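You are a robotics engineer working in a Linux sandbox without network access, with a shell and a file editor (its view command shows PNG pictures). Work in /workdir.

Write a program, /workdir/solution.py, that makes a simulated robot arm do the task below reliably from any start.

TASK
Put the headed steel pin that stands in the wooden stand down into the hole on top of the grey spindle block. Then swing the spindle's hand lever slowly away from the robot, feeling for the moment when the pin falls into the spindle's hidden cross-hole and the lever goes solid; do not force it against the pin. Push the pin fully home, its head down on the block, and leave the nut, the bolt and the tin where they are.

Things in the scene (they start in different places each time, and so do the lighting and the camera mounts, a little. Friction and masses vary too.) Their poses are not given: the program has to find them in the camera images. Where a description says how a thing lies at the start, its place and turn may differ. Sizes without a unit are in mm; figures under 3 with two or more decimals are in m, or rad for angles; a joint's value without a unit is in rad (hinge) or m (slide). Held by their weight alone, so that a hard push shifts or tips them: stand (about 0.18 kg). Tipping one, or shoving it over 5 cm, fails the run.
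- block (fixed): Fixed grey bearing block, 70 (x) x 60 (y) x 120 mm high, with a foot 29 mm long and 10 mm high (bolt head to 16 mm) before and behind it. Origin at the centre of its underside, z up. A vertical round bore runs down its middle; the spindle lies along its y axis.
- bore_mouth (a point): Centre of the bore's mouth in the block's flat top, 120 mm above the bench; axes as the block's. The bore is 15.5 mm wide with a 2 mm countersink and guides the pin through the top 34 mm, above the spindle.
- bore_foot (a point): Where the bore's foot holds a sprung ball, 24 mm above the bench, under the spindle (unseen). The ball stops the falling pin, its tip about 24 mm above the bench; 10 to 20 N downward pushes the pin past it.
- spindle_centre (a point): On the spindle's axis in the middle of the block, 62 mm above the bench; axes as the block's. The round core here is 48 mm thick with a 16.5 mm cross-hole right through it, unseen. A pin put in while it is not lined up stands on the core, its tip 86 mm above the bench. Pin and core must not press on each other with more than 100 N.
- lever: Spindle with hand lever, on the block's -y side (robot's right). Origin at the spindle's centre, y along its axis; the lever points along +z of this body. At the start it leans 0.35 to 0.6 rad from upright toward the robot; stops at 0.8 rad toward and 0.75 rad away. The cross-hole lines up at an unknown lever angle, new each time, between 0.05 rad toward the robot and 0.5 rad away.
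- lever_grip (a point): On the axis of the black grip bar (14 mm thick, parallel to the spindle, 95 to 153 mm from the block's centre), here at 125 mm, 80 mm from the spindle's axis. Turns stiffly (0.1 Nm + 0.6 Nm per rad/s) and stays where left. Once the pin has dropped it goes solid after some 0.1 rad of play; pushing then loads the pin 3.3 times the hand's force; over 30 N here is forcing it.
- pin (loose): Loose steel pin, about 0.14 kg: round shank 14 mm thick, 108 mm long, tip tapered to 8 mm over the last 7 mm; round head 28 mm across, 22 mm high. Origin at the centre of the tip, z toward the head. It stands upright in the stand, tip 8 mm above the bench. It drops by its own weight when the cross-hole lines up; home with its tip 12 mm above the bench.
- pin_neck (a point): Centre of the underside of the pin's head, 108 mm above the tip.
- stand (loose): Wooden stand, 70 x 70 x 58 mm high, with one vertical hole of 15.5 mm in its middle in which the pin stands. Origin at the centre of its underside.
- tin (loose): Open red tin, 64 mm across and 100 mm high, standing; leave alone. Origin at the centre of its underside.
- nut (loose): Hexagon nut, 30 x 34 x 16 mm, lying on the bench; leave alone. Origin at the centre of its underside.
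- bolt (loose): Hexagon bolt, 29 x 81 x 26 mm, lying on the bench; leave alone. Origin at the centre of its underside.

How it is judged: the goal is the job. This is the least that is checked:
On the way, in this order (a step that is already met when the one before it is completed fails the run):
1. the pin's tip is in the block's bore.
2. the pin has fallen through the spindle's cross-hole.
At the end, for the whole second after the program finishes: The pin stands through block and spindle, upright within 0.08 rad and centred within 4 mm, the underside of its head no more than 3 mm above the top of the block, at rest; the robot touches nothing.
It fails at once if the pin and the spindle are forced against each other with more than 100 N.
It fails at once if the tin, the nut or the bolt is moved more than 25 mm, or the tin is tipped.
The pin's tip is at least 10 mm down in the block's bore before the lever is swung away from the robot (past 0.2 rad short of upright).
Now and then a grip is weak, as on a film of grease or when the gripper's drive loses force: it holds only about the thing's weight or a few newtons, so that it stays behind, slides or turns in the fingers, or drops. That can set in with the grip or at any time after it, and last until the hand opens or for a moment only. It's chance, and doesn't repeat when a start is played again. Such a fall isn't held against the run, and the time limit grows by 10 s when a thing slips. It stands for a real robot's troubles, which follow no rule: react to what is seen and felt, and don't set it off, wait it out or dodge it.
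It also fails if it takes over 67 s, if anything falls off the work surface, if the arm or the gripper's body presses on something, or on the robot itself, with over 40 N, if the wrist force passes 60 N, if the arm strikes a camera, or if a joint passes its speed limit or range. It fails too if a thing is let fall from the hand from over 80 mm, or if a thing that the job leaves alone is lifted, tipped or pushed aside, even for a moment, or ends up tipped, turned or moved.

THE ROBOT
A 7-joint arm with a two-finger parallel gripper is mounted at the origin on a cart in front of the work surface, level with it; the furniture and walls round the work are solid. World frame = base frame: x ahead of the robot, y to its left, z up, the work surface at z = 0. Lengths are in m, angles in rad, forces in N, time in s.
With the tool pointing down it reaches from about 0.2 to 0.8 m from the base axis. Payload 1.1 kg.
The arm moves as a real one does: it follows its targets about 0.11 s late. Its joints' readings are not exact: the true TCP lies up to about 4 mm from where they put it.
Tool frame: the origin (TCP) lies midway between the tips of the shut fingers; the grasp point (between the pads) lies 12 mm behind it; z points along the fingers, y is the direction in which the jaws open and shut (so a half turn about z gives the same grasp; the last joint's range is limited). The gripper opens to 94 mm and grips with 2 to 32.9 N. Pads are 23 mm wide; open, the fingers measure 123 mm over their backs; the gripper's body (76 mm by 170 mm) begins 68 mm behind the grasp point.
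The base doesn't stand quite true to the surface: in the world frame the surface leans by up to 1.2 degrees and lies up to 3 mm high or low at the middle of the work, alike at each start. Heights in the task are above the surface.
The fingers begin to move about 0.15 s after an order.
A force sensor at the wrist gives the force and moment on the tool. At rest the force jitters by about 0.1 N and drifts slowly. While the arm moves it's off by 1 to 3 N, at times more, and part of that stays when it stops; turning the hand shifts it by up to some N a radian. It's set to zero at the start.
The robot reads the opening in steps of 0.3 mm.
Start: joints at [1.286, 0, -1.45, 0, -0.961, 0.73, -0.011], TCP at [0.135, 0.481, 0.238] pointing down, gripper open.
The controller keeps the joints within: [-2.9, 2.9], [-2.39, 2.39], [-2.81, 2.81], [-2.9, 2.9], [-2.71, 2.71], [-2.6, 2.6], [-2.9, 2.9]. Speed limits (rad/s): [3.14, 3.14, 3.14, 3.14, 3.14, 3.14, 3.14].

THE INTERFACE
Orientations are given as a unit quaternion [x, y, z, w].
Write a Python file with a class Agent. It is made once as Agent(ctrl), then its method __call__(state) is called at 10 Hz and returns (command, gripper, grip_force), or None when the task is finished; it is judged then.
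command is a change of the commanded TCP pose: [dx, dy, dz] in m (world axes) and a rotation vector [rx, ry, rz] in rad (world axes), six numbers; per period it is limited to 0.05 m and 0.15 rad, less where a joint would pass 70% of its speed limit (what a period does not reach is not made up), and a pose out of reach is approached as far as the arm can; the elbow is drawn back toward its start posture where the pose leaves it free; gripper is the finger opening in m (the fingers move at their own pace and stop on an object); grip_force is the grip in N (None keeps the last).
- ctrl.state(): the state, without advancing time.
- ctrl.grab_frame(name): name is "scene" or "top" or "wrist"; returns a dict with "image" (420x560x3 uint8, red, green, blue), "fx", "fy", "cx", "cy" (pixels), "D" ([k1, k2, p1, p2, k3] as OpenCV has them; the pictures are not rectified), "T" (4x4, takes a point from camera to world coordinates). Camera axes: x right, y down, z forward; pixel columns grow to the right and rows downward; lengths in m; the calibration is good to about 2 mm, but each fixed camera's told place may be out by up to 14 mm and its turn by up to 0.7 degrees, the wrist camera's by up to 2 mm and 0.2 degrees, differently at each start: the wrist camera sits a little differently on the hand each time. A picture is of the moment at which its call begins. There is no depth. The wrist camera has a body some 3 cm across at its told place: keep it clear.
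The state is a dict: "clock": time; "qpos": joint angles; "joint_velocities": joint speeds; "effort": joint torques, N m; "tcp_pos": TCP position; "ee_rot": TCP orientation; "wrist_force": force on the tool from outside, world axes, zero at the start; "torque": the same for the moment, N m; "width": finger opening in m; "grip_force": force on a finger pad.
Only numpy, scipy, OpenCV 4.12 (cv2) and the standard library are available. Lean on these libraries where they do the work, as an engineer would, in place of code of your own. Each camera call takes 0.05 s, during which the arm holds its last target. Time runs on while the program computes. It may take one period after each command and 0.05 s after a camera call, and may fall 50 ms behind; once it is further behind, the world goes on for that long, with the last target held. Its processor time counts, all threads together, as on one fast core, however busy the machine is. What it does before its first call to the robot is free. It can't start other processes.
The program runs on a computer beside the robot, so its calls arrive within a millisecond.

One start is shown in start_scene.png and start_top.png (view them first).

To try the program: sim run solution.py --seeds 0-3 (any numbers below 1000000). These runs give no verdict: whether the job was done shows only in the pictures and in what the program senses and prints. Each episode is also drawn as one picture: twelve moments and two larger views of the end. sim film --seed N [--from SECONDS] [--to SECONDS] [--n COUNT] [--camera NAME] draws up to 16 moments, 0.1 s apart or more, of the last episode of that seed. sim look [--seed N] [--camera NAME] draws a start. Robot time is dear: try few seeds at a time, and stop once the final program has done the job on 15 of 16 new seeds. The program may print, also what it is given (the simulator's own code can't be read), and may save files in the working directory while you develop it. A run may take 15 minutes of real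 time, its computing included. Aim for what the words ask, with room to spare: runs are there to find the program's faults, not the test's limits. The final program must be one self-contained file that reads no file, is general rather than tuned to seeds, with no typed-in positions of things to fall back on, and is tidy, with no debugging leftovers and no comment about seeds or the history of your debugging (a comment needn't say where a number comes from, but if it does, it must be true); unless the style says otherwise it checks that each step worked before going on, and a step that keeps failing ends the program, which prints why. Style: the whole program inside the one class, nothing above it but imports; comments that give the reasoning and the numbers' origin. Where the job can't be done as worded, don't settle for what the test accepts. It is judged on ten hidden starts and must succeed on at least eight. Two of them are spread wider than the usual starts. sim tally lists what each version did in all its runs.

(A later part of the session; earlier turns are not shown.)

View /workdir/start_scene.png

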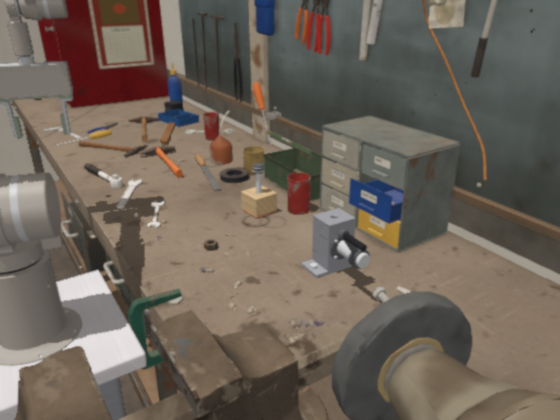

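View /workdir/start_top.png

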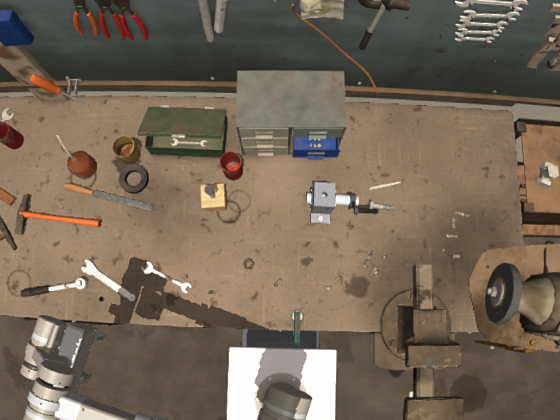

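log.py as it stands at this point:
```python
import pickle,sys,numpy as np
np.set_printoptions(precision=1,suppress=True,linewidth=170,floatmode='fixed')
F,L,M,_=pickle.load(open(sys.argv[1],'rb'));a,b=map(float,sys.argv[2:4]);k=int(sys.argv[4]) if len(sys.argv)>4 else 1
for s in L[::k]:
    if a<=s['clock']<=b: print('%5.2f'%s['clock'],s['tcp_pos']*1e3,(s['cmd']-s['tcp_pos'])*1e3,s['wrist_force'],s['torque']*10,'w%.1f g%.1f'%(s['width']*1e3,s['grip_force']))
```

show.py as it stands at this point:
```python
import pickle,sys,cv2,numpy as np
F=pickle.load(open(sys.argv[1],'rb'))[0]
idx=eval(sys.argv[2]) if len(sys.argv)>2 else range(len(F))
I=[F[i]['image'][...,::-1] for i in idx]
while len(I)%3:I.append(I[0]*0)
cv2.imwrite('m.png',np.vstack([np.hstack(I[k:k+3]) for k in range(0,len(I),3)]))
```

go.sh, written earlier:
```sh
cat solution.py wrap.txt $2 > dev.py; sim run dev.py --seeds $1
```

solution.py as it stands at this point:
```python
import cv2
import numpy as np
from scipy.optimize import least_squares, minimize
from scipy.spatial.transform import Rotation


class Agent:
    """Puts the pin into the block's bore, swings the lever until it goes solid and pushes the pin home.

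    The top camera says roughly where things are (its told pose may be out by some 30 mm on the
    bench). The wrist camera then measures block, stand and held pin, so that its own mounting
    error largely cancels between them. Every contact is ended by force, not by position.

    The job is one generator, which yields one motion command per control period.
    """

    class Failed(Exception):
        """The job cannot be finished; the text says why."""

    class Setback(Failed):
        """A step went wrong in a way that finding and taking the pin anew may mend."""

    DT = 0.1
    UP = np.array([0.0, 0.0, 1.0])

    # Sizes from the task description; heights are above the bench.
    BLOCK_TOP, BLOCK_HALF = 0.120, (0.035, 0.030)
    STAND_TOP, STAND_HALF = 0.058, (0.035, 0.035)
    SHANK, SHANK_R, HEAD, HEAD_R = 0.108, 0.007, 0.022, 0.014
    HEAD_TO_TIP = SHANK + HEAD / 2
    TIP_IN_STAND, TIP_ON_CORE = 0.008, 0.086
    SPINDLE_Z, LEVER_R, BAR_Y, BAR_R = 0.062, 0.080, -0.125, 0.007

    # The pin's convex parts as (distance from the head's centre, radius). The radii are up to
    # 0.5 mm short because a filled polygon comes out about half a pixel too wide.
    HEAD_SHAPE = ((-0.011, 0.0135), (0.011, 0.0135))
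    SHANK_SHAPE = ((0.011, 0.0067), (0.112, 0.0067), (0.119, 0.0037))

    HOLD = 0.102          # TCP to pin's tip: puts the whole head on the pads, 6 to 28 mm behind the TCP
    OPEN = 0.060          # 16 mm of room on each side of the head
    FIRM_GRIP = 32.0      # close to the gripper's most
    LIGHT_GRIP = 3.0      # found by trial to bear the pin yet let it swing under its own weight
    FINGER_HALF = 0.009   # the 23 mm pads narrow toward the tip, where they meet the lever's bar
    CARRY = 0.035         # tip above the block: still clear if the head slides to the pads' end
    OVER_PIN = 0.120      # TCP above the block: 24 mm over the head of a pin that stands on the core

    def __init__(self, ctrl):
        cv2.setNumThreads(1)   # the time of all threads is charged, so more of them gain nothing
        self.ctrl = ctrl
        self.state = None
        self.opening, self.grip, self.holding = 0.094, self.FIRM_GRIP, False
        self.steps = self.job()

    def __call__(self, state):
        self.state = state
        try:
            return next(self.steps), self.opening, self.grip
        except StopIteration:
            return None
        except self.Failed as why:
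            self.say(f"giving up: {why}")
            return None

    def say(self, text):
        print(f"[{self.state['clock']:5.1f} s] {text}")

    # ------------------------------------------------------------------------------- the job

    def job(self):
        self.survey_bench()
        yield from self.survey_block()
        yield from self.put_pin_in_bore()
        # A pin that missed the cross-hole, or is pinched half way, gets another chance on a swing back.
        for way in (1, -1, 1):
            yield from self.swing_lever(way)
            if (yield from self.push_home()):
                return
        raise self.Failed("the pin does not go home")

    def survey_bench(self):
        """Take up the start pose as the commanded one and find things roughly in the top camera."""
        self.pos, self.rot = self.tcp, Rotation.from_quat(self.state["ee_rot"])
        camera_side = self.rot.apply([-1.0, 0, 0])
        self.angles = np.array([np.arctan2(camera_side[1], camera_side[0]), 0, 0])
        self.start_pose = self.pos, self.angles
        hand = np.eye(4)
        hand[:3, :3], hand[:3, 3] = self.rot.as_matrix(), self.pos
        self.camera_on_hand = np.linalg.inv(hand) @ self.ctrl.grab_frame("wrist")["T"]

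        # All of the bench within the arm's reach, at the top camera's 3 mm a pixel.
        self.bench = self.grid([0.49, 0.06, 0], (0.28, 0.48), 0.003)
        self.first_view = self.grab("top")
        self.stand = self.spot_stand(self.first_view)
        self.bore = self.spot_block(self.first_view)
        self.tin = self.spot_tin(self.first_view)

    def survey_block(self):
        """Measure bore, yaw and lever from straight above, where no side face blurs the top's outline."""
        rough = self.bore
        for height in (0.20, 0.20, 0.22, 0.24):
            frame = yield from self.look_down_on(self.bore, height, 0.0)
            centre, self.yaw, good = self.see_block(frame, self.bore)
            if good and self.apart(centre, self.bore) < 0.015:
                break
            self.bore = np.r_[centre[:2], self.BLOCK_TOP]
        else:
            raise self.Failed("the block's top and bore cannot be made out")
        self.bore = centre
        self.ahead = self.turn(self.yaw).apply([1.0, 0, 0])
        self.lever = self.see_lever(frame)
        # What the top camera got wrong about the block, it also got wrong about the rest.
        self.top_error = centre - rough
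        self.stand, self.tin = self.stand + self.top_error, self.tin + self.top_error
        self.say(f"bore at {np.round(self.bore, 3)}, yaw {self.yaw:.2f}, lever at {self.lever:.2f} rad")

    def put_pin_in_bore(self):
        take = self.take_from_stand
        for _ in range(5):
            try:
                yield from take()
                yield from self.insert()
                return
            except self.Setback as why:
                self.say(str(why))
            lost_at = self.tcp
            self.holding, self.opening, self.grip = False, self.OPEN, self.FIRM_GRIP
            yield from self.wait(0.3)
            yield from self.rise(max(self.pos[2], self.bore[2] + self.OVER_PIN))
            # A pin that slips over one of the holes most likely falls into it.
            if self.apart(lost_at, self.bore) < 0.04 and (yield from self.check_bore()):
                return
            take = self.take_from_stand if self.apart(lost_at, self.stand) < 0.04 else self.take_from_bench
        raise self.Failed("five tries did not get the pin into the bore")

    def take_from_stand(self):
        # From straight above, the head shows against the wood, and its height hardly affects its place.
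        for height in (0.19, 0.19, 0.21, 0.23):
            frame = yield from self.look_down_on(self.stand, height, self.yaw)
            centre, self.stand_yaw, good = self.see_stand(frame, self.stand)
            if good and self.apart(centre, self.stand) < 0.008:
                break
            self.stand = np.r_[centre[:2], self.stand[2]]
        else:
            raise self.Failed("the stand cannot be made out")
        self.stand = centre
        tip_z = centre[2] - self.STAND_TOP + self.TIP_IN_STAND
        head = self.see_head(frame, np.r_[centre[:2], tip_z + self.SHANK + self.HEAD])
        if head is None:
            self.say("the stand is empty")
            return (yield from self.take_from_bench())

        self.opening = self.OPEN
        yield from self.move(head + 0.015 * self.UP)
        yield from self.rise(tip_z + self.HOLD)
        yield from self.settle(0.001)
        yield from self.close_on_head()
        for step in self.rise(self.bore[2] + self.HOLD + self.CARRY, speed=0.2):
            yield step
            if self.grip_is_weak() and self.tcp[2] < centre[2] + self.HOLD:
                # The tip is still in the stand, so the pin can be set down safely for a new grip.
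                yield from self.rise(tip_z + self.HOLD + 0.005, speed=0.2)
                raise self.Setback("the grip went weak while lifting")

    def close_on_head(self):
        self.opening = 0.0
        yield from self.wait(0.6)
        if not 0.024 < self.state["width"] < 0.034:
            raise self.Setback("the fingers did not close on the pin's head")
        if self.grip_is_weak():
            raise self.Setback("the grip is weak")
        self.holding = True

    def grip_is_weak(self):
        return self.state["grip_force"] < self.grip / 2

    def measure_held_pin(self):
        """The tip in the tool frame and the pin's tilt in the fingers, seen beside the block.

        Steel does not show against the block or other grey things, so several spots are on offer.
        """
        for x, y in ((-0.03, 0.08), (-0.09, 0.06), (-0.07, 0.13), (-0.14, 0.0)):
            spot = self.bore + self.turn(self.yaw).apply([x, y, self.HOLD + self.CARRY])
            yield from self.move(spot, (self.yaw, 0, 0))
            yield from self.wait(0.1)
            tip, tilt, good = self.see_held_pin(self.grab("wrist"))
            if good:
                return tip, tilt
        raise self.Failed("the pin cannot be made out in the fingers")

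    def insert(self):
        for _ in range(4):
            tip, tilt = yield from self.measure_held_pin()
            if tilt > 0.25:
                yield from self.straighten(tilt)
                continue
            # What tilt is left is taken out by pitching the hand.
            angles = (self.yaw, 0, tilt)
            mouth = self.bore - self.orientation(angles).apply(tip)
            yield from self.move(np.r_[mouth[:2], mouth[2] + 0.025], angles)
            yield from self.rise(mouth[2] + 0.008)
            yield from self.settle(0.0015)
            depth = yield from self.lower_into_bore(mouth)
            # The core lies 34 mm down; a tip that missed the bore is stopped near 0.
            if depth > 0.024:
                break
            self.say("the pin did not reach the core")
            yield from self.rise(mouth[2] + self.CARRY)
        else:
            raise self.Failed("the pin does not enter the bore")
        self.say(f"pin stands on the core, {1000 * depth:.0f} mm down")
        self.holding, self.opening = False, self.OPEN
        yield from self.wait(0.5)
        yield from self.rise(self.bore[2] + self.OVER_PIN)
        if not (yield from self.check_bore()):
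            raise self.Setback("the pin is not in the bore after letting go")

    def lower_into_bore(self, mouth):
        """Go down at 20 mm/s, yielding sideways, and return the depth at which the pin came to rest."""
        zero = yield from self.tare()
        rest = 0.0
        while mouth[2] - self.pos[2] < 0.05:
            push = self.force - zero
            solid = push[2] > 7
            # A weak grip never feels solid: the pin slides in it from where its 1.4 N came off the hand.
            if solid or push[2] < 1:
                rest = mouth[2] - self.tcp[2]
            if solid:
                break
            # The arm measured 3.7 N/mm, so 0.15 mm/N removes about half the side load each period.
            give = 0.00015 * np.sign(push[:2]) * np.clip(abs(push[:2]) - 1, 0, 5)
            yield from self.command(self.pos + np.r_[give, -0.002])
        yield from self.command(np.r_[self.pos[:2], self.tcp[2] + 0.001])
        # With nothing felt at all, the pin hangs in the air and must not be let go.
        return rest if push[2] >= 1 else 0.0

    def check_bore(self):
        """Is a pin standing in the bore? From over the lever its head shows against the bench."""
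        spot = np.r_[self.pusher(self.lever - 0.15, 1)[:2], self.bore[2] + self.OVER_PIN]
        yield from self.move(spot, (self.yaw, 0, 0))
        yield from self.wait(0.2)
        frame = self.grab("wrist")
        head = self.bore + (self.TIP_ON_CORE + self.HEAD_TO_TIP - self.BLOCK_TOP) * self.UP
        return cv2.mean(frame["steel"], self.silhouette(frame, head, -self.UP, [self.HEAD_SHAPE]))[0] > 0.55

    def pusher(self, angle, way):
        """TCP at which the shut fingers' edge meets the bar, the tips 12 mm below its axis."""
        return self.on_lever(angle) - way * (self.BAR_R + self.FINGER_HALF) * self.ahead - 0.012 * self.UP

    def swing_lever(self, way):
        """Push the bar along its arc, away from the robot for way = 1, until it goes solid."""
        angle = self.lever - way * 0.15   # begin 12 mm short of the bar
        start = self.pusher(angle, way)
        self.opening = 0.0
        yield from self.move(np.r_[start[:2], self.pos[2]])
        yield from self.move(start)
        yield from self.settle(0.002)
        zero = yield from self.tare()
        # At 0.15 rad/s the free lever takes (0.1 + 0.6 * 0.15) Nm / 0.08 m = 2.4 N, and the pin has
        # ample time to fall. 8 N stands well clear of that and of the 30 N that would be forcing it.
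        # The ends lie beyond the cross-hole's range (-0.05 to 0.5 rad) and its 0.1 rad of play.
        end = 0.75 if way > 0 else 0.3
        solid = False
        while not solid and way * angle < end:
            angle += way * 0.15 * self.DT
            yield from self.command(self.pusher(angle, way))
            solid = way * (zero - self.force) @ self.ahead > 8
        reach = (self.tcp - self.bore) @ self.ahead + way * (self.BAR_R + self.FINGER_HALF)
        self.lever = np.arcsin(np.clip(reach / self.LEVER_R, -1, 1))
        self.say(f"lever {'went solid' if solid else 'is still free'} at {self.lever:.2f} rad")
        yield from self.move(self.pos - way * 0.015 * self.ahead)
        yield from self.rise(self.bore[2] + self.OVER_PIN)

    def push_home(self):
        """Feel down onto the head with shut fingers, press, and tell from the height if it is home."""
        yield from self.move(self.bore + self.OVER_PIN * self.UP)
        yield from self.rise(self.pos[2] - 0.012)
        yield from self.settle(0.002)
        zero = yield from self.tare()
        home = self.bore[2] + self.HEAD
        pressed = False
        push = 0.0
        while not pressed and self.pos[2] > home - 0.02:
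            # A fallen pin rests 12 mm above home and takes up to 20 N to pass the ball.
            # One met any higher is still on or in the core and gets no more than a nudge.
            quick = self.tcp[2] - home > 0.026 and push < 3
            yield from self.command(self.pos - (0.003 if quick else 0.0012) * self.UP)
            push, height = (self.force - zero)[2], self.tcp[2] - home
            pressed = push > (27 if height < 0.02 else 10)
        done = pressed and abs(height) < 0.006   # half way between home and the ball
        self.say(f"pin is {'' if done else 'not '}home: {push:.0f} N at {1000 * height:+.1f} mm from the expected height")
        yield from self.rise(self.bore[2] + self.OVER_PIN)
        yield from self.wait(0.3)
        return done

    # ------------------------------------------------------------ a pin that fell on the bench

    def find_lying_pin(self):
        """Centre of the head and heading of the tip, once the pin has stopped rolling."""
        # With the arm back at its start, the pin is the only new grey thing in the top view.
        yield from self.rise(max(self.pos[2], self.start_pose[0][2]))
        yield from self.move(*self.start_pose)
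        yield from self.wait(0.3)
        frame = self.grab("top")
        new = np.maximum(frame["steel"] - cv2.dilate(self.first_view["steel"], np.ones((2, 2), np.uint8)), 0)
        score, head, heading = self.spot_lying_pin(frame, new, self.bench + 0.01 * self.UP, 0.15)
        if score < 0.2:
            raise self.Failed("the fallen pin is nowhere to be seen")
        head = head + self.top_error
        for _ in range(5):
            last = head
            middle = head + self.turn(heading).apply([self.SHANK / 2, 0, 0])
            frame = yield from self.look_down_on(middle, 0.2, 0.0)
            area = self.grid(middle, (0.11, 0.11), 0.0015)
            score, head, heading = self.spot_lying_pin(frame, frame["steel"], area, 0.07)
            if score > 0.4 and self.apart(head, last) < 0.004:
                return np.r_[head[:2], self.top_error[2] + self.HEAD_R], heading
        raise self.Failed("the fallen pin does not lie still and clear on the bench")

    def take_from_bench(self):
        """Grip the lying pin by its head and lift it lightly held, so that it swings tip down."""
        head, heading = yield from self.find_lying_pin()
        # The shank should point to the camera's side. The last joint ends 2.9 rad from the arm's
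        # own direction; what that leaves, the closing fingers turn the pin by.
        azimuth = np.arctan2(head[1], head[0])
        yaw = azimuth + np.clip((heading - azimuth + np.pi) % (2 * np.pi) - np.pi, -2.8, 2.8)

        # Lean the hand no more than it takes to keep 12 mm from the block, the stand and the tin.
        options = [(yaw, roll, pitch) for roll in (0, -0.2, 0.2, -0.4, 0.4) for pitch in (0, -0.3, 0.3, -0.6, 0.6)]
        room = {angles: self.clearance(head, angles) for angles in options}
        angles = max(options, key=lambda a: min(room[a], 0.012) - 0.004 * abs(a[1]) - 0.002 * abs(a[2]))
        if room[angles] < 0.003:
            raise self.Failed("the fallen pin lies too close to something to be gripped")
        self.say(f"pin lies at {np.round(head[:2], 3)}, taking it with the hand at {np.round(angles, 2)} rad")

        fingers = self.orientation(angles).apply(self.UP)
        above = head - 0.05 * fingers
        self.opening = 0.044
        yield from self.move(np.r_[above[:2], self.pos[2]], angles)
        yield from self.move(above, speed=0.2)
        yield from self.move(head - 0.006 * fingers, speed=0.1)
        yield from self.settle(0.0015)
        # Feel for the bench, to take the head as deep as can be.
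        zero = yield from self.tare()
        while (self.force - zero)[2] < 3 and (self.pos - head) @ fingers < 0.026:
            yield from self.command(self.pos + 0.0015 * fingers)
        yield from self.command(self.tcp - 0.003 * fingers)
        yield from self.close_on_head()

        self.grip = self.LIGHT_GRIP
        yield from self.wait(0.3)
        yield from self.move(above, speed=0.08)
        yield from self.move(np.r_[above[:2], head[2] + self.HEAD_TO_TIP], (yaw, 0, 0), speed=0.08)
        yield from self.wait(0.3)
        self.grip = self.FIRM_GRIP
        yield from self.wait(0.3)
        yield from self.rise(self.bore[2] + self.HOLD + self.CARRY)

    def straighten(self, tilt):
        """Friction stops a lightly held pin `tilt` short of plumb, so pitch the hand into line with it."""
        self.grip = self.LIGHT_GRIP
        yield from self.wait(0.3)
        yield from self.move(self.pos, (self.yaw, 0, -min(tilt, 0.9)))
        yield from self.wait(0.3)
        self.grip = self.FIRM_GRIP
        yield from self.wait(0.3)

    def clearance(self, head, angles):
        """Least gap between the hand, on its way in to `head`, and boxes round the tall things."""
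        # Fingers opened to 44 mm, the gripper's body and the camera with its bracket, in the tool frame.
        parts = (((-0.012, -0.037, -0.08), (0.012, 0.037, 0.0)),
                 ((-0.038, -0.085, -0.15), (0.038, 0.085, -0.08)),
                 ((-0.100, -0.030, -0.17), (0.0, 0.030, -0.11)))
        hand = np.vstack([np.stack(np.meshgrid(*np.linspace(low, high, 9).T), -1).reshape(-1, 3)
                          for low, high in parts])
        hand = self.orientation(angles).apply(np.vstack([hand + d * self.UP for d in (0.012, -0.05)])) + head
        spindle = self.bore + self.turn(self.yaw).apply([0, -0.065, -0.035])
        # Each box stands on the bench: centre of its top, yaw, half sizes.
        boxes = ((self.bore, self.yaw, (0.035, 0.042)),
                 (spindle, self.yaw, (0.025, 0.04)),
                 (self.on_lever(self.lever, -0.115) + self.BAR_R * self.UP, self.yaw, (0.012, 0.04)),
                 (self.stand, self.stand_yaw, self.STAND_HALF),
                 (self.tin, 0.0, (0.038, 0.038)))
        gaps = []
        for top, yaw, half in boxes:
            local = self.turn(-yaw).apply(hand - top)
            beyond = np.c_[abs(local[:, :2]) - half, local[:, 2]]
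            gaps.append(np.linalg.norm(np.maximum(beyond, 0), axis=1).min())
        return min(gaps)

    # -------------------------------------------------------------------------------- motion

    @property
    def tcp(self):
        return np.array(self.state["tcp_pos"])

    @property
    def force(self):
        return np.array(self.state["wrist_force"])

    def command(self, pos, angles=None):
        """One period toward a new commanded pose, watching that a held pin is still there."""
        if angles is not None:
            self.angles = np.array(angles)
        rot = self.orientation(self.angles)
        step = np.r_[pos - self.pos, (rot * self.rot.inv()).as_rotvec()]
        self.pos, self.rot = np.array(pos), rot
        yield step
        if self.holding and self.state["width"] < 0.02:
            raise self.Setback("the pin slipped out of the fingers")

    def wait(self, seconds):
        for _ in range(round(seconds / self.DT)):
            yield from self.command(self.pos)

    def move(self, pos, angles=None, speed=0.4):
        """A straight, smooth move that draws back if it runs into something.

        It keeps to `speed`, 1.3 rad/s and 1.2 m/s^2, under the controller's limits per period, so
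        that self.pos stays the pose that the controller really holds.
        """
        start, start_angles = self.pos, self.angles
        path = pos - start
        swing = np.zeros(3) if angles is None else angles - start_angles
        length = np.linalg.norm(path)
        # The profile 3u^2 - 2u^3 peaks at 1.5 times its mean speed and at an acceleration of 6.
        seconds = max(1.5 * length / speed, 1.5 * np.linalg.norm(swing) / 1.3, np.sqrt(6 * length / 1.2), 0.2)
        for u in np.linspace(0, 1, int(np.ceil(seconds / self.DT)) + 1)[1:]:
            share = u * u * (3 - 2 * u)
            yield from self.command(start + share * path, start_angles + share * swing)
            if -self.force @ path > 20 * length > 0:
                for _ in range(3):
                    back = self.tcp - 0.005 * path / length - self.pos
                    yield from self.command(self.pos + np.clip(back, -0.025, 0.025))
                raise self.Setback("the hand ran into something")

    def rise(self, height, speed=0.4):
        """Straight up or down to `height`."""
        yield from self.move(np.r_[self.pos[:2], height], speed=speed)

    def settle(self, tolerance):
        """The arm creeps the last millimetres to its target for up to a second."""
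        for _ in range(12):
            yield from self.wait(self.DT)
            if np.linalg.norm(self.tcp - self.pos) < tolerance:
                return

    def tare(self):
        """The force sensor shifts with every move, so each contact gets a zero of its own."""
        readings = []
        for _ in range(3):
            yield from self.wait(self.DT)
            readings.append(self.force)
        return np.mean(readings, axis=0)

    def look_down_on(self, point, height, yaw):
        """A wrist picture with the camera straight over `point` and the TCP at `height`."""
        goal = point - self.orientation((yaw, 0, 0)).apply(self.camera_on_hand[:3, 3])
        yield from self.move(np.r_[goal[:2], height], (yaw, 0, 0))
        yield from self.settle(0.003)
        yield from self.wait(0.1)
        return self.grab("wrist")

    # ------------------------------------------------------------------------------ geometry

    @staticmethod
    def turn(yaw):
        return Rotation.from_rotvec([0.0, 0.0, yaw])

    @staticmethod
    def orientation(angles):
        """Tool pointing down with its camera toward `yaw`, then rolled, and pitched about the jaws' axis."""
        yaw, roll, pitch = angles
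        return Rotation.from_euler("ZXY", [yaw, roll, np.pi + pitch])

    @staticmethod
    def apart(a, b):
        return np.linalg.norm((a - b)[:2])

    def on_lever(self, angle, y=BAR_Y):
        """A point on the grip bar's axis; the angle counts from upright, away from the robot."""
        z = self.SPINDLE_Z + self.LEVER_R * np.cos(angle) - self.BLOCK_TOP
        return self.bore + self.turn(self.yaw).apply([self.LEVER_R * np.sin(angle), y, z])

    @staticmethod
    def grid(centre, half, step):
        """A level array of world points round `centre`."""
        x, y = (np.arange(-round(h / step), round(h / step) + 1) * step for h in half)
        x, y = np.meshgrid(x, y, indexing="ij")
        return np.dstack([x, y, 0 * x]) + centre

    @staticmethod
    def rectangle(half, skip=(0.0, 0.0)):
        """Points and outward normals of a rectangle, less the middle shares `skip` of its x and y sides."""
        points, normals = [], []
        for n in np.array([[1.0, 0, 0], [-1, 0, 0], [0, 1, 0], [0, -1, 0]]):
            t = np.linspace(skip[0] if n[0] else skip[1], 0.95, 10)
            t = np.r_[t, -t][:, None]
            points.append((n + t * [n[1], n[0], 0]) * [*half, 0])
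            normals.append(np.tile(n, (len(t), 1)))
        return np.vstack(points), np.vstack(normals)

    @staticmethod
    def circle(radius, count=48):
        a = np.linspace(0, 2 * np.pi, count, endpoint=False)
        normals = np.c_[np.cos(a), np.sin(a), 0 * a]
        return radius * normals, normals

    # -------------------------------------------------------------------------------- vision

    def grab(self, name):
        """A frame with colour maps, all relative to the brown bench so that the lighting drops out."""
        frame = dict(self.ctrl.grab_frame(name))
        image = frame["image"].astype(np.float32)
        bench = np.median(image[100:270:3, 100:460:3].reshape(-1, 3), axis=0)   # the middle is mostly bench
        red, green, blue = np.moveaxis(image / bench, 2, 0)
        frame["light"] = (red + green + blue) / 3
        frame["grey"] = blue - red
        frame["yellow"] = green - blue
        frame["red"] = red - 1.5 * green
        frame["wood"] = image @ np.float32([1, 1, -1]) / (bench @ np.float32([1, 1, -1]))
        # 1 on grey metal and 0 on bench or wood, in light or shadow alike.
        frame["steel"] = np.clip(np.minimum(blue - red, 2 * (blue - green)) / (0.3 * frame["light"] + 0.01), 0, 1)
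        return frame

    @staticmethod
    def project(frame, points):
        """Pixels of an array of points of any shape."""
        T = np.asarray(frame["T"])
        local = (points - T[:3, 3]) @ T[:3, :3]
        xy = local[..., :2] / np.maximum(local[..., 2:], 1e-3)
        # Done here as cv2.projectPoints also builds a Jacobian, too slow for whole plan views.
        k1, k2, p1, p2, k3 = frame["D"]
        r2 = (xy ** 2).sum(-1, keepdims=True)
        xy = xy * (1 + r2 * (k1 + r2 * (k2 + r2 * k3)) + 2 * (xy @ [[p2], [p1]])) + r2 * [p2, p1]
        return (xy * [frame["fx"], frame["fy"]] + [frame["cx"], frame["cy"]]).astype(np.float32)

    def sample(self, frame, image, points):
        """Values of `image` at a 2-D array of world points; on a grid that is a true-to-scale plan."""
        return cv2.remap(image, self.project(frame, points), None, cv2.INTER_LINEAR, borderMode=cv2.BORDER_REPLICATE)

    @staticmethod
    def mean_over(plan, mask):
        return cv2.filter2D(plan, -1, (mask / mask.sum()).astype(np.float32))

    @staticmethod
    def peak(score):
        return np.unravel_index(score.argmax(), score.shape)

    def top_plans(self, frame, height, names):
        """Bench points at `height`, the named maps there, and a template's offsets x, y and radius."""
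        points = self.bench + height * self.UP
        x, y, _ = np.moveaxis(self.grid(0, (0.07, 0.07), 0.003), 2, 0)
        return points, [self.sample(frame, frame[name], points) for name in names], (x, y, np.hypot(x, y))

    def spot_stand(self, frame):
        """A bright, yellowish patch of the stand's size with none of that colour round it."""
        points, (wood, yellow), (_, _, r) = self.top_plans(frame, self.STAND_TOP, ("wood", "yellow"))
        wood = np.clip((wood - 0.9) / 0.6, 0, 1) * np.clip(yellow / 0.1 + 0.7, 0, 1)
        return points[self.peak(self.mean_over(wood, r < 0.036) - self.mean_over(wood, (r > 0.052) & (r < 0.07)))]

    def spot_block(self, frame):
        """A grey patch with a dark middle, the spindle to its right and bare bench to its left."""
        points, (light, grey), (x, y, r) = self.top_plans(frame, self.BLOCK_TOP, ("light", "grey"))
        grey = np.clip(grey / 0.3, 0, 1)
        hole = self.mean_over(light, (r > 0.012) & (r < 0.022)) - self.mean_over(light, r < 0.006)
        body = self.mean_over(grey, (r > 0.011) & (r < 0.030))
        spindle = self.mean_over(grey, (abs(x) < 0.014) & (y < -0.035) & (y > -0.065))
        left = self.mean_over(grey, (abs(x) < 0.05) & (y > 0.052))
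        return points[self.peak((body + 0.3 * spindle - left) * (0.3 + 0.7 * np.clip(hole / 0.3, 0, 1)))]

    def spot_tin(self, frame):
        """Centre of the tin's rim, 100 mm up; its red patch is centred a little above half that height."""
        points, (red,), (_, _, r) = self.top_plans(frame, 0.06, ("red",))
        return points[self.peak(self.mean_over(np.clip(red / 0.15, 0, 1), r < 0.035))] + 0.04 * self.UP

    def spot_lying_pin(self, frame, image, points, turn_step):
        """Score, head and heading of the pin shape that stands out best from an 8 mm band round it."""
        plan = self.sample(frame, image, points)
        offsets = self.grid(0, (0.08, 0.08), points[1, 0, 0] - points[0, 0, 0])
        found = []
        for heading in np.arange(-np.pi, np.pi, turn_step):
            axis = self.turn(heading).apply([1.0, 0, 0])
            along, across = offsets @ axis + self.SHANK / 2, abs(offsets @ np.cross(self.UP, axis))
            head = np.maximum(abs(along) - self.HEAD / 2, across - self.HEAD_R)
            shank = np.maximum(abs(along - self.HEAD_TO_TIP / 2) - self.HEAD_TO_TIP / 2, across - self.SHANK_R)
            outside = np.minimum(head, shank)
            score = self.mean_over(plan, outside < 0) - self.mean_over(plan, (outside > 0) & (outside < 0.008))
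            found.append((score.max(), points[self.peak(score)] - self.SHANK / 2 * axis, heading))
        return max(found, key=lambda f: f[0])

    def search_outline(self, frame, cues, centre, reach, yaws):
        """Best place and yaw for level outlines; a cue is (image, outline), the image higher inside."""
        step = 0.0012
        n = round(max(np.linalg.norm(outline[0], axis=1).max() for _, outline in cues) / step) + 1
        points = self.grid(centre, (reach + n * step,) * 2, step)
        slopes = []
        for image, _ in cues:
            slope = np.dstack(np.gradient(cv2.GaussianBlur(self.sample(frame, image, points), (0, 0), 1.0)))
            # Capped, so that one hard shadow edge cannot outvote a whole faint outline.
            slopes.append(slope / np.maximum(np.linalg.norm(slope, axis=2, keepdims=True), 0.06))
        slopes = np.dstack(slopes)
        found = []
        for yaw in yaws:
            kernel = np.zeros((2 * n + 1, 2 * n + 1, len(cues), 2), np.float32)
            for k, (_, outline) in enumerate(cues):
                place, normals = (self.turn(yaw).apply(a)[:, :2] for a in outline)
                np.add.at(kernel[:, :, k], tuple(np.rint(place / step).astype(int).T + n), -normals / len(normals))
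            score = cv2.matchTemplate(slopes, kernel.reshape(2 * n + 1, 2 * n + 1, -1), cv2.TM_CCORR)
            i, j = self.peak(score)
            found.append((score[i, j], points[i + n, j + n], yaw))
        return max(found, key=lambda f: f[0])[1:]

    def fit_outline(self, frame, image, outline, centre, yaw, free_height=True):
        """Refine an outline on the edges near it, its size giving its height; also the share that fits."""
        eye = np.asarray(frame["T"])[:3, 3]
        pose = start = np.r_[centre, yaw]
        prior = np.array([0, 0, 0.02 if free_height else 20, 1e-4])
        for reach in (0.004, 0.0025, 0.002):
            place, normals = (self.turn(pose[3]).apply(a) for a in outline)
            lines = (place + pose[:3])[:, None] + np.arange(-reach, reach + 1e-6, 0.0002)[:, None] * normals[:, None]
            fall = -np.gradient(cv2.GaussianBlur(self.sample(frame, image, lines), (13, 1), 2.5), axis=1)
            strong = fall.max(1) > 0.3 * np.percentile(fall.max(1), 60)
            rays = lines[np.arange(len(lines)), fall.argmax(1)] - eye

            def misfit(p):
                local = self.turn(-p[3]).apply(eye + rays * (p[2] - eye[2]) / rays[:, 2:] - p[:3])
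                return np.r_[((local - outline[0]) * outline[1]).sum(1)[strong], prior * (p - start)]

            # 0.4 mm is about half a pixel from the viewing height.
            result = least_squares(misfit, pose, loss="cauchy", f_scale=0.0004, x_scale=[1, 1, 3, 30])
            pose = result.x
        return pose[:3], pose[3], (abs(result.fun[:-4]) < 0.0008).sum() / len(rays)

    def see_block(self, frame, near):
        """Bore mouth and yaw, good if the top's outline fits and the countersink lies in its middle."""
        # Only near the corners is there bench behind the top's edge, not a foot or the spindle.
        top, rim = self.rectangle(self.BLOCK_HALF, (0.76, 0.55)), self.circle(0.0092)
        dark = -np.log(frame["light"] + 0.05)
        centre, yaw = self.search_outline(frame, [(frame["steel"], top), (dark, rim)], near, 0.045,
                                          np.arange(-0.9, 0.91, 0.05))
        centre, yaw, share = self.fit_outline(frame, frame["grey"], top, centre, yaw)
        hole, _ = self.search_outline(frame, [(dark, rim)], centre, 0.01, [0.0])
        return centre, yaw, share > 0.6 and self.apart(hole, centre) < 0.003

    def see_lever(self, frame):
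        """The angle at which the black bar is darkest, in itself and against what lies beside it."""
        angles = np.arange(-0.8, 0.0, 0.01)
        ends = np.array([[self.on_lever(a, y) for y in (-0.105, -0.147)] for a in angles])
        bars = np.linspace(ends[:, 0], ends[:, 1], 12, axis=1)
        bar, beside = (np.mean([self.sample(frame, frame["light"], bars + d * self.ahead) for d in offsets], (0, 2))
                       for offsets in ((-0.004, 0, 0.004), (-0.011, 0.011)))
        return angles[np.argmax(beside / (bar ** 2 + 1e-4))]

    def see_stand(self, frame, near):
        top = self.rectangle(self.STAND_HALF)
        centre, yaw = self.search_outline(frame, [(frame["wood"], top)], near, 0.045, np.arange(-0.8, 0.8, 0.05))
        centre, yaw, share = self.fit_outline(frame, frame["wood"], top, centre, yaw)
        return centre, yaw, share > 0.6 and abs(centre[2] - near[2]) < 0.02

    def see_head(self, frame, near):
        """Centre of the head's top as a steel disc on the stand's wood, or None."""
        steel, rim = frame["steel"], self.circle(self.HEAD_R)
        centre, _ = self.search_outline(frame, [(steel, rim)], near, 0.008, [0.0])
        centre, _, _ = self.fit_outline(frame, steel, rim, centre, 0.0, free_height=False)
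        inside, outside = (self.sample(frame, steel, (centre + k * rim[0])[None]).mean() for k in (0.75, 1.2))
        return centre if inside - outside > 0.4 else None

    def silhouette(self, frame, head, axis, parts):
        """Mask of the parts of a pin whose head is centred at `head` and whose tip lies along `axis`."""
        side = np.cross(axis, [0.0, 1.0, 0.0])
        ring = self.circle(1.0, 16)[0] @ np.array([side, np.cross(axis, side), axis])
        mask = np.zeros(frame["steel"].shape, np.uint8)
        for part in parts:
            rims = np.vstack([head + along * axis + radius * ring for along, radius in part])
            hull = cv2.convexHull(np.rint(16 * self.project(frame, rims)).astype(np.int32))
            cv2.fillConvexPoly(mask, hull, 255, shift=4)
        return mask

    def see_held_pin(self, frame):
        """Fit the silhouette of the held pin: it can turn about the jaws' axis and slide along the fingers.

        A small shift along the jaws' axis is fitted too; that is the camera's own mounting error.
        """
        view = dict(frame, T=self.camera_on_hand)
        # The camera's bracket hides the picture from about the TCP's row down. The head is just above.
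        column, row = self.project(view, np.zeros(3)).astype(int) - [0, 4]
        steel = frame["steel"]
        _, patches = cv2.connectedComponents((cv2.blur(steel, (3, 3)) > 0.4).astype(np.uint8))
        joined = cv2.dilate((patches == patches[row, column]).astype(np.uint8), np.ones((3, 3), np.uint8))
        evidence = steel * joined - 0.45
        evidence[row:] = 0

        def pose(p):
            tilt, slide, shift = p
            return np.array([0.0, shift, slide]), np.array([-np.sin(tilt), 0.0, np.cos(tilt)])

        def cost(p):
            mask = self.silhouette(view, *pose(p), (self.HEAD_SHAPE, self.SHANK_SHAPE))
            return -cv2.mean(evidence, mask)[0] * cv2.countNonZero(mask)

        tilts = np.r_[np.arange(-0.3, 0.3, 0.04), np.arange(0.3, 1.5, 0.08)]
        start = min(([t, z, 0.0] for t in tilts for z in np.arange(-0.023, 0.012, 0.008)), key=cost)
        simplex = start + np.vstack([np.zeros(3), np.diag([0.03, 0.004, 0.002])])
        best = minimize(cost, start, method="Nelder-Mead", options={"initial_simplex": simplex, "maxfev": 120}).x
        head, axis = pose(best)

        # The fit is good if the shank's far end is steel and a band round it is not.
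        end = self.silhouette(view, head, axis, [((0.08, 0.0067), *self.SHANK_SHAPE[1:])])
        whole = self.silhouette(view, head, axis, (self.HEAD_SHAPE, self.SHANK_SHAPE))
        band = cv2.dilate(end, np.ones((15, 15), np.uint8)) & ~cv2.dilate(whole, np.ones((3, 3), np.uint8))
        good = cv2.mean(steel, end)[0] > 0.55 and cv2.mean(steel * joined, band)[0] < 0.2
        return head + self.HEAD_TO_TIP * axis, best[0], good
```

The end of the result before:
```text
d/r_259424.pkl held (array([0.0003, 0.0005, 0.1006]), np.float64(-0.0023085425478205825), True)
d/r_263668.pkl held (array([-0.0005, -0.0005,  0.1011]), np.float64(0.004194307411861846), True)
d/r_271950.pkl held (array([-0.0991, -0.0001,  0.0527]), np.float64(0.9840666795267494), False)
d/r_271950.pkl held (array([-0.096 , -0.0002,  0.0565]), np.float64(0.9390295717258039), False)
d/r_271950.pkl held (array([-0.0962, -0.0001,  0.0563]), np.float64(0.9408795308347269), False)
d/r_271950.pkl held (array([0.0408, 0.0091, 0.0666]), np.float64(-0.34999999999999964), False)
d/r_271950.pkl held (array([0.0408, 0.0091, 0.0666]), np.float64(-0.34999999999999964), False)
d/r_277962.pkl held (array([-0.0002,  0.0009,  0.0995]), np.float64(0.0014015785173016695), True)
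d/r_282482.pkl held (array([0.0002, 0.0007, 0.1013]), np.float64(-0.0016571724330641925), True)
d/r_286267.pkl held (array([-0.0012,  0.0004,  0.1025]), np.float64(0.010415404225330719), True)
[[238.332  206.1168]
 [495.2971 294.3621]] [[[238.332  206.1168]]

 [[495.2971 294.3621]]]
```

```bash
cd /workdir; rm d/r_*; sh go.sh 3; sh go.sh 2 drop.txt
```

```text
seed 3: ran (33.65 s, 1.05 s of it while the program computed)
  peaks (forces smoothed over 0.04 s; joint_speed as a share of its limit): {'wrist_N': 31.14, 'joint_speed': 0.3}
  printed:
    [  2.8 s] bore at [0.588 0.028 0.127], yaw -0.08, lever at -0.56 rad
    [  9.6 s] held [-0.0003  0.0002  0.1039] 0.002 True
    [ 13.8 s] pin stands on the core, 34 mm down
    [ 23.8 s] lever went solid at 0.17 rad
    [ 31.2 s] pin is home: 29 N at -1.9 mm from the expected height
    d/r_286267.pkl
seed 3 drawn, picture: /workdir/pics/film_11_3.png
1 run
seed 2: ran (51.42 s, 4.47 s of it while the program computed)
  peaks (forces smoothed over 0.04 s; joint_speed as a share of its limit): {'wrist_N': 16.57, 'joint_speed': 0.45}
  printed:
    [  2.9 s] bore at [ 0.584 -0.047  0.125], yaw -0.14, lever at -0.47 rad
    DROP 0.4 [0.5632 0.1328 0.2654]
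    [  9.8 s] the pin slipped out of the fingers
    [ 13.2 s] lying 0.70 [0.6356 0.1583 0.01  ] -1.94
    [ 16.6 s] lying 0.86 [0.6181 0.1542 0.0149] -1.95
    [ 18.6 s] lying 0.86 [0.6181 0.1542 0.0149] -1.95
    [ 18.6 s] pin lies at [0.618 0.154], taking it with the hand at [-1.95  0.    0.3 ] rad
    [ 32.7 s] held [-0.0797  0.0003  0.0686] 0.734 True
    [ 35.6 s] held [0.0444 0.0007 0.0899] -0.382 True
    [ 39.6 s] the pin did not reach the core
    [ 41.0 s] held [0.0444 0.0007 0.0897] -0.382 True
    [ 44.6 s] the pin did not reach the core
    [ 46.0 s] held [0.0443 0.0006 0.0897] -0.381 True
    [ 49.5 s] the pin did not reach the core
    [ 50.1 s] giving up: the pin does not enter the bore
    d/r_271950.pkl
seed 2 drawn, picture: /workdir/pics/film_12_2.png
1 run
```

```bash
cd /workdir; python3 log.py d/r_271950.pkl 18 40 3; python3 show.py d/r_271950.pkl 'range(3,9)'; sim film --seed 2 --from 24 --to 39.5 --n 16
```

View /workdir/m.png

```text
18.18 [519.1  92.7 201.0] [-4.6  1.8 -1.0] [-0.8 -1.0  0.1] [0.1 0.2 0.1] w60.0 g0.0
18.48 [515.7  92.8 200.9] [-1.2  1.7 -0.9] [-1.0 -0.3 -0.2] [0.1 0.1 0.2] w60.0 g0.0
20.02 [514.6  95.0 200.8] [ 4.4  1.6 -0.8] [-1.3 -0.8 -0.0] [0.2 0.1 0.1] w55.7 g0.0
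20.32 [518.3  96.9 200.8] [12.6  5.3 -0.8] [-1.2 -0.8  0.4] [ 0.1 -0.2  0.2] w44.1 g0.0
20.62 [530.9 108.5 200.7] [16.9  1.5 -0.7] [-1.5  0.2 -0.1] [ 0.1 -0.3  0.2] w44.1 g0.0
20.92 [548.5 117.6 200.5] [18.2  1.4 -0.5] [-1.7 -0.3  0.5] [-0.2 -0.6  0.2] w44.1 g0.0
21.22 [566.4 126.7 200.4] [18.8  0.9 -0.4] [-3.1  1.2  0.1] [-0.7 -0.4  0.1] w44.1 g0.0
21.52 [587.7 135.4 201.0] [13.0 -0.6 -1.0] [-1.4  0.4 -0.4] [-1.0 -0.4 -0.1] w44.1 g0.0
21.82 [601.1 142.0 199.4] [ 9.4 -2.5  0.6] [-1.5  0.1 -0.1] [-1.3  0.1 -0.1] w44.1 g0.0
22.12 [608.6 144.9 199.5] [ 4.0 -4.5 -2.6] [-2.0  0.7  0.3] [-1.5  0.5 -0.0] w44.1 g0.0
22.42 [612.6 142.2 191.2] [ -0.1  -1.7 -31.2] [-1.9  0.5  0.6] [-1.4  0.5 -0.1] w44.1 g0.0
22.72 [612.9 140.9 145.5] [ -0.3  -0.4 -38.7] [-2.0  1.2  0.2] [-1.4  0.4 -0.2] w44.1 g0.0
23.02 [612.4 140.7  92.3] [  0.2  -0.2 -22.5] [-2.1  0.8  0.4] [-1.5  0.4 -0.1] w44.1 g0.0
23.32 [612.6 140.6  67.4] [ 0.9  2.2 -9.1] [-2.0  0.8  0.2] [-1.4  0.3 -0.1] w44.1 g0.0
23.62 [616.2 141.1  51.7] [  0.3   9.0 -18.7] [-1.4  0.5  0.8] [-1.7  0.4 -0.1] w44.1 g0.0
23.92 [616.9 151.0  27.8] [ 0.5  1.5 -3.2] [-2.2  0.5 -0.0] [-1.4  0.4 -0.1] w44.1 g0.0
24.22 [617.4 152.9  25.1] [-0.0 -0.4 -0.5] [-1.9  1.0  0.2] [-1.4  0.5 -0.1] w44.1 g0.0
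24.52 [617.8 152.8  24.4] [ 0.1  0.9 -4.1] [-2.0  0.8  0.4] [-1.4  0.5 -0.2] w44.1 g0.0
24.82 [618.0 154.8  19.7] [ 0.4  0.1 -3.6] [-2.1  0.9  0.1] [-1.4  0.3 -0.1] w44.1 g0.0
25.12 [618.7 155.9  15.5] [ 0.2  0.4 -3.8] [-1.8  0.9  0.1] [-1.5  0.4 -0.0] w44.1 g0.0
25.42 [619.3 157.0  11.3] [ 0.0  0.4 -3.9] [-2.0  0.8  0.1] [-1.4  0.4 -0.1] w44.1 g0.0
25.72 [619.6 157.5   9.5] [-0.3 -0.8  2.9] [-5.4 -3.4 15.1] [-1.5  7.8  2.1] w44.1 g7.4
26.02 [618.8 158.3   9.6] [ 0.4 -1.7  2.9] [-1.7  0.5 10.9] [ 3.4 -0.1  0.0] w27.6 g39.8
26.32 [618.9 158.3   9.6] [ 0.4 -1.7  2.9] [-1.9  0.1 10.8] [2.2 0.3 0.1] w27.6 g39.9
26.62 [619.0 158.3   9.6] [ 0.1 -2.0  4.1] [-2.1 -1.6 10.7] [-0.8  0.3  0.2] w28.1 g8.1
26.92 [617.3 158.6  11.2] [-0.0 -6.8 17.5] [-2.0  0.8 -1.5] [-2.2  0.4 -0.0] w28.1 g3.0
27.22 [613.4 153.8  33.1] [ 1.2 -8.5 17.3] [-1.6  1.0 -2.3] [-1.8  0.8 -0.0] w27.8 g3.0
27.52 [613.8 144.3  57.1] [-1.1 -3.5  8.3] [-1.7  1.1 -1.5] [-1.8  0.6  0.0] w27.8 g3.0
27.82 [612.8 140.8  67.4] [-0.2 -0.3  3.2] [-1.8  1.0 -1.5] [-1.5  0.6 -0.1] w27.8 g3.0
28.12 [613.8 135.9  76.9] [-1.2  4.5 10.6] [-2.2  0.5 -1.5] [-1.7  0.6 -0.1] w27.8 g3.0
28.42 [614.1 140.1  99.6] [-1.5  0.3 10.2] [-1.7  0.9 -1.4] [-0.9  0.2 -0.1] w27.8 g3.0
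28.72 [613.7 140.7 120.7] [-1.2 -0.2  8.7] [-0.8  0.7 -1.5] [-0.3  0.0 -0.2] w27.8 g3.0
29.02 [613.0 141.2 134.8] [-0.4 -0.8  3.1] [-1.8  1.1 -1.8] [ 0.5 -0.3 -0.2] w27.8 g3.0
29.32 [612.6 141.1 138.7] [-0.1 -0.6 -0.8] [-1.9  0.7 -1.7] [ 0.4 -0.2  0.1] w27.8 g3.0
29.62 [612.6 141.0 138.7] [ 0.0 -0.6 -0.8] [-1.8  0.8 -1.6] [ 0.4 -0.3  0.0] w27.6 g32.0
29.92 [611.8 140.8 142.3] [ 0.8 -0.4 34.8] [-2.2  0.5 -2.9] [ 0.7 -0.5  0.0] w27.6 g32.0
30.22 [612.9 141.1 197.1] [-0.3 -0.6 45.4] [-2.3  1.7 -1.8] [ 0.6 -0.5 -0.1] w27.6 g32.0
30.52 [613.8 141.3 254.3] [-1.6 -1.5  7.6] [-1.7  1.2 -0.5] [ 0.4 -0.3  0.1] w27.6 g32.0
30.82 [612.4 141.0 264.9] [ -4.2 -10.5  -3.0] [-1.8  0.5 -1.3] [ 0.5 -0.2 -0.1] w27.6 g32.0
31.12 [606.4 132.3 266.6] [ -5.9 -18.9  -4.8] [-1.5  0.5 -1.5] [ 0.7 -0.2  0.2] w27.6 g32.0
31.42 [598.3 113.5 266.8] [ -7.2 -21.6  -4.9] [-2.5 -0.4 -0.7] [ 0.5 -0.2  0.1] w27.6 g32.0
31.72 [588.8  91.4 266.8] [ -7.5 -21.5  -5.0] [-1.8  0.2 -1.1] [ 0.5 -0.0  0.2] w27.6 g32.0
32.02 [579.5  69.7 266.9] [ -6.6 -18.7  -5.0] [-2.0  0.1 -1.1] [0.3 0.2 0.2] w27.6 g32.0
32.32 [572.1  52.1 267.0] [ -4.6 -13.4  -5.1] [-1.4  0.2 -1.3] [0.2 0.3 0.2] w27.6 g32.0
32.62 [568.0  42.4 267.0] [-1.7 -6.4 -5.1] [-1.5 -0.7 -1.3] [0.3 0.4 0.3] w27.6 g32.0
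33.02 [566.5  36.8 263.1] [-0.2 -0.8 -1.2] [-1.5 -0.4 -1.3] [-0.0  0.2  0.0] w27.8 g3.0
33.32 [566.5  35.0 261.5] [-0.2  1.0  0.3] [-0.8  0.4 -1.8] [0.7 0.1 0.1] w27.8 g3.0
33.62 [565.8  30.0 262.3] [ 0.4  6.0 -0.4] [-1.5 -0.6 -1.3] [0.6 2.4 0.2] w27.8 g3.0
33.92 [563.9  28.8 262.1] [ 2.4  7.2 -0.2] [-2.5 -0.9 -2.3] [0.9 5.4 0.3] w27.8 g3.0
34.22 [564.8  31.9 262.3] [ 1.5  4.1 -0.4] [-1.3 -0.2 -2.0] [1.0 5.7 0.4] w27.8 g3.0
34.52 [566.5  35.7 264.1] [-0.2  0.3 -2.2] [-1.3 -0.6 -1.8] [1.0 5.7 0.4] w27.3 g32.0
34.82 [564.8  38.7 260.0] [ 1.5 -2.7  1.8] [-1.6 -0.4 -2.0] [1.3 6.0 0.5] w27.3 g32.0
35.12 [565.4  40.3 260.9] [ 0.9 -4.3  0.9] [-1.9 -0.6 -1.8] [0.7 3.6 0.3] w27.3 g32.0
35.42 [567.4  39.9 260.2] [-1.1 -3.9  1.7] [-1.8 -0.0 -1.2] [0.4 0.6 0.2] w27.3 g32.0
35.82 [566.6  37.5 260.9] [  4.8 -18.4  -1.4] [-1.9 -0.4 -1.8] [0.3 0.6 0.3] w27.3 g32.0
36.12 [577.2   7.6 257.6] [  9.7 -40.0  -5.4] [-1.7  0.6 -1.8] [0.4 1.0 0.2] w27.3 g32.0
36.42 [589.0 -39.1 251.8] [  2.9 -10.1  -6.4] [-1.6 -1.3 -2.2] [ 0.0  2.8 -0.1] w27.3 g32.0
36.72 [592.2 -47.3 239.6] [-0.2 -2.0 -6.8] [-1.3 -0.5 -1.8] [0.5 2.9 0.2] w27.3 g32.0
37.02 [592.3 -48.2 234.2] [-0.3 -1.0 -1.3] [-1.4 -0.5 -1.3] [0.6 3.1 0.2] w27.3 g32.0
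37.32 [592.6 -48.4 234.3] [-0.6 -0.8 -1.5] [-1.2 -0.0 -1.1] [1.0 2.7 0.4] w27.3 g32.0
37.62 [592.1 -49.2 233.4] [-0.1 -0.0 -0.6] [-1.3 -0.2 -1.2] [0.6 3.0 0.3] w27.3 g32.0
37.92 [591.9 -49.2 232.0] [ 0.1 -0.1 -5.1] [-1.7 -0.6 -1.2] [0.6 3.1 0.3] w27.3 g32.0
38.22 [592.0 -49.2 226.8] [-0.1 -0.1 -6.0] [-1.6 -0.7 -1.4] [0.6 2.9 0.1] w27.3 g32.0
38.52 [592.2 -49.4 221.7] [-0.3  0.1 -6.9] [-1.4 -0.1 -1.5] [1.7 2.8 0.6] w27.3 g32.0
38.82 [592.2 -49.3 214.0] [-0.2  0.1 -5.2] [-1.4  0.4 -1.5] [2.3 2.2 0.6] w27.3 g32.0
39.12 [592.2 -49.2 207.8] [-0.2  0.0 -5.0] [-0.8 -0.1 -1.4] [2.5 2.0 0.7] w27.3 g32.0
39.42 [592.4 -49.2 202.1] [-0.5 -0.0 -5.2] [-1.4  0.1  2.4] [2.2 0.5 0.8] w27.3 g32.0
39.72 [593.8 -49.5 202.0] [-1.8  0.2 15.8] [-2.1  0.2  7.1] [ 2.7 -0.6  0.8] w27.3 g32.0
picture: /workdir/pics/part_0_2.png
```

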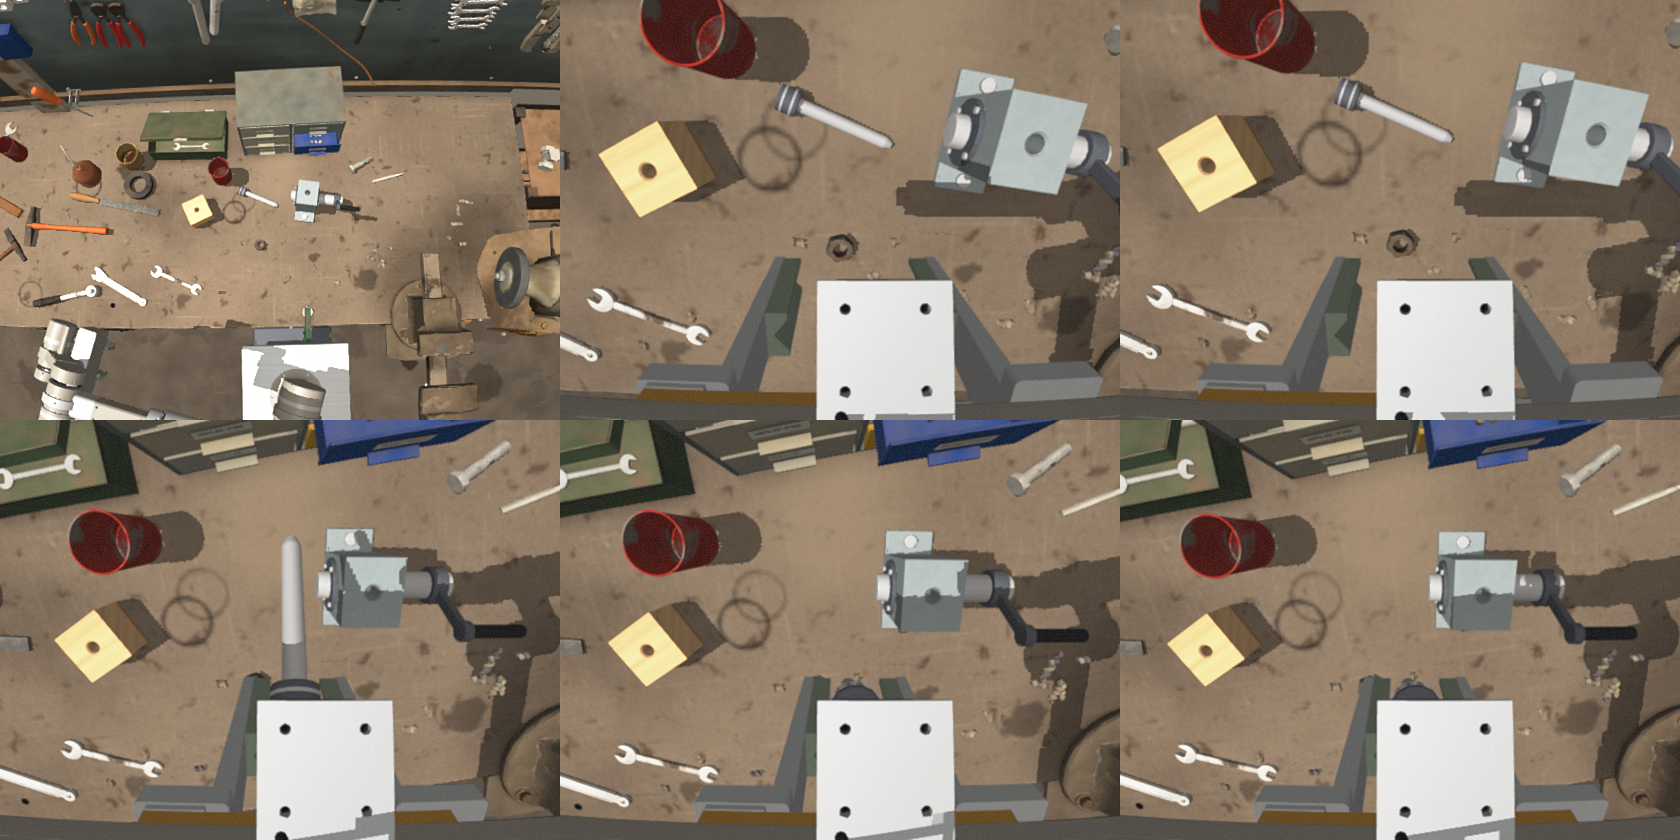

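```bash
cd /workdir; python3 - <<'E'
s=open('solution.py').read()
s=s.replace('''        for _ in range(4):
            tip, tilt = yield from self.measure_held_pin()
            if tilt > 0.25:
                yield from self.straighten(tilt)
                continue
            # What tilt is left''','''        for _ in range(3):
            tip, tilt = yield from self.straighten_held_pin()
            # What tilt is left''')
a=s.index('    def straighten(self');b=s.index('    def clearance')
s=s[:a]+s[b:]
s=s.replace('''    def insert(self):
''','''    def straighten_held_pin(self):
        """Measure the held pin, first letting gravity turn it if it sits askew by over 0.25 rad.

        Friction stops a lightly held pin short of plumb, by an amount that varies, so the hand is
        pitched toward the pin's line, each time further by half of the tilt that is left.
        """
        lean = 0.0
        for _ in range(5):
            tip, tilt = yield from self.measure_held_pin()
            if abs(tilt) < 0.25:
                return tip, tilt
            lean = np.clip((lean if lean * tilt > 0 else 0.0) + tilt / 2, -0.5, 0.8)
            self.grip = self.LIGHT_GRIP
            yield from self.wait(0.3)
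            yield from self.move(self.pos, (self.yaw, 0, -lean))
            yield from self.wait(0.2)
            self.grip = self.FIRM_GRIP
            yield from self.wait(0.2)
        raise self.Failed("the pin stays askew in the fingers")

    def insert(self):
''')
open('solution.py','w').write(s)
E
sh go.sh 4-6 drop.txt
```

```text
seed 4: ran (57.64 s, 4.54 s of it while the program computed)
  peaks (forces smoothed over 0.04 s; joint_speed as a share of its limit): {'wrist_N': 37.72, 'joint_speed': 0.41}
  printed:
    [  2.4 s] bore at [0.557 0.097 0.125], yaw 0.15, lever at -0.61 rad
    [  9.9 s] held [-0.0002  0.0006  0.1055] 0.002 True
    DROP 0.66 [0.5138 0.1719 0.2653]
    [ 10.4 s] the pin slipped out of the fingers
    [ 15.0 s] lying 0.73 [0.61  0.204 0.01 ] -3.14
    [ 18.0 s] lying 0.86 [0.6159 0.1995 0.0153] 3.09
    [ 19.7 s] lying 0.88 [0.6159 0.1995 0.0153] 3.09
    [ 19.7 s] pin lies at [0.616 0.199], taking it with the hand at [3.09 0.4  0.3 ] rad
    [ 35.2 s] held [-0.0125  0.0006  0.0956] 0.106 True
    [ 36.6 s] the hand ran into something
    [ 48.0 s] lever went solid at 0.42 rad
    [ 55.2 s] pin is home: 31 N at +0.8 mm from the expected height
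    d/r_282482.pkl
seed 5: ran (42.53 s, 3.18 s of it while the program computed)
  peaks (forces smoothed over 0.04 s; joint_speed as a share of its limit): {'wrist_N': 15.45, 'joint_speed': 0.7}
  printed:
    [  2.5 s] bore at [0.502 0.04  0.125], yaw 0.32, lever at -0.35 rad
    DROP 0.2 [0.5555 0.2273 0.2664]
    [  9.8 s] the pin slipped out of the fingers
    [ 12.7 s] lying 0.71 [0.3998 0.0799 0.01  ] 0.76
    [ 15.8 s] lying 0.87 [0.396  0.0798 0.015 ] 0.71
    [ 15.8 s] pin lies at [0.396 0.08 ], taking it with the hand at [ 0.71  0.   -0.6 ] rad
    [ 27.4 s] held [-0.0047  0.0002  0.1015] 0.040 True
    [ 30.8 s] the pin did not reach the core
    [ 32.2 s] held [-0.0042  0.0002  0.102 ] 0.035 True
    [ 35.8 s] the pin did not reach the core
    [ 37.2 s] held [-0.0047  0.0003  0.1014] 0.039 True
    [ 40.6 s] the pin did not reach the core
    [ 41.2 s] giving up: the pin does not enter the bore
    d/r_259424.pkl
seed 6: ran (26.39 s, 7.94 s of it while the program computed)
  peaks (forces smoothed over 0.04 s; joint_speed as a share of its limit): {'wrist_N': 2.27, 'joint_speed': 0.31}
  printed:
    [  2.4 s] bore at [0.545 0.073 0.128], yaw 0.01, lever at -0.33 rad
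    DROP 0.55 [0.5141 0.1588 0.2678]
    [  8.8 s] held [0.0004 0.0001 0.1024] -0.003 True
    [  9.3 s] the pin slipped out of the fingers
    [ 12.4 s] lying 0.33 [0.5361 0.1289 0.01  ] 2.41
    [ 15.5 s] lying 0.40 [0.4907 0.0131 0.018 ] 1.62
    [ 17.7 s] lying 0.32 [0.4935 0.0527 0.018 ] 1.13
    [ 19.7 s] lying 0.40 [0.5108 0.1415 0.018 ] -0.48
    [ 21.6 s] lying 0.38 [0.4837 0.1267 0.018 ] -1.46
    [ 23.9 s] lying 0.32 [0.5205 0.148  0.018 ] -1.53
    [ 23.9 s] giving up: the fallen pin does not lie still and clear on the bench
    d/r_263668.pkl
seed 4 drawn, picture: /workdir/pics/film_15_4.png
seed 5 drawn, picture: /workdir/pics/film_15_5.png
seed 6 drawn, picture: /workdir/pics/film_15_6.png
3 run
```

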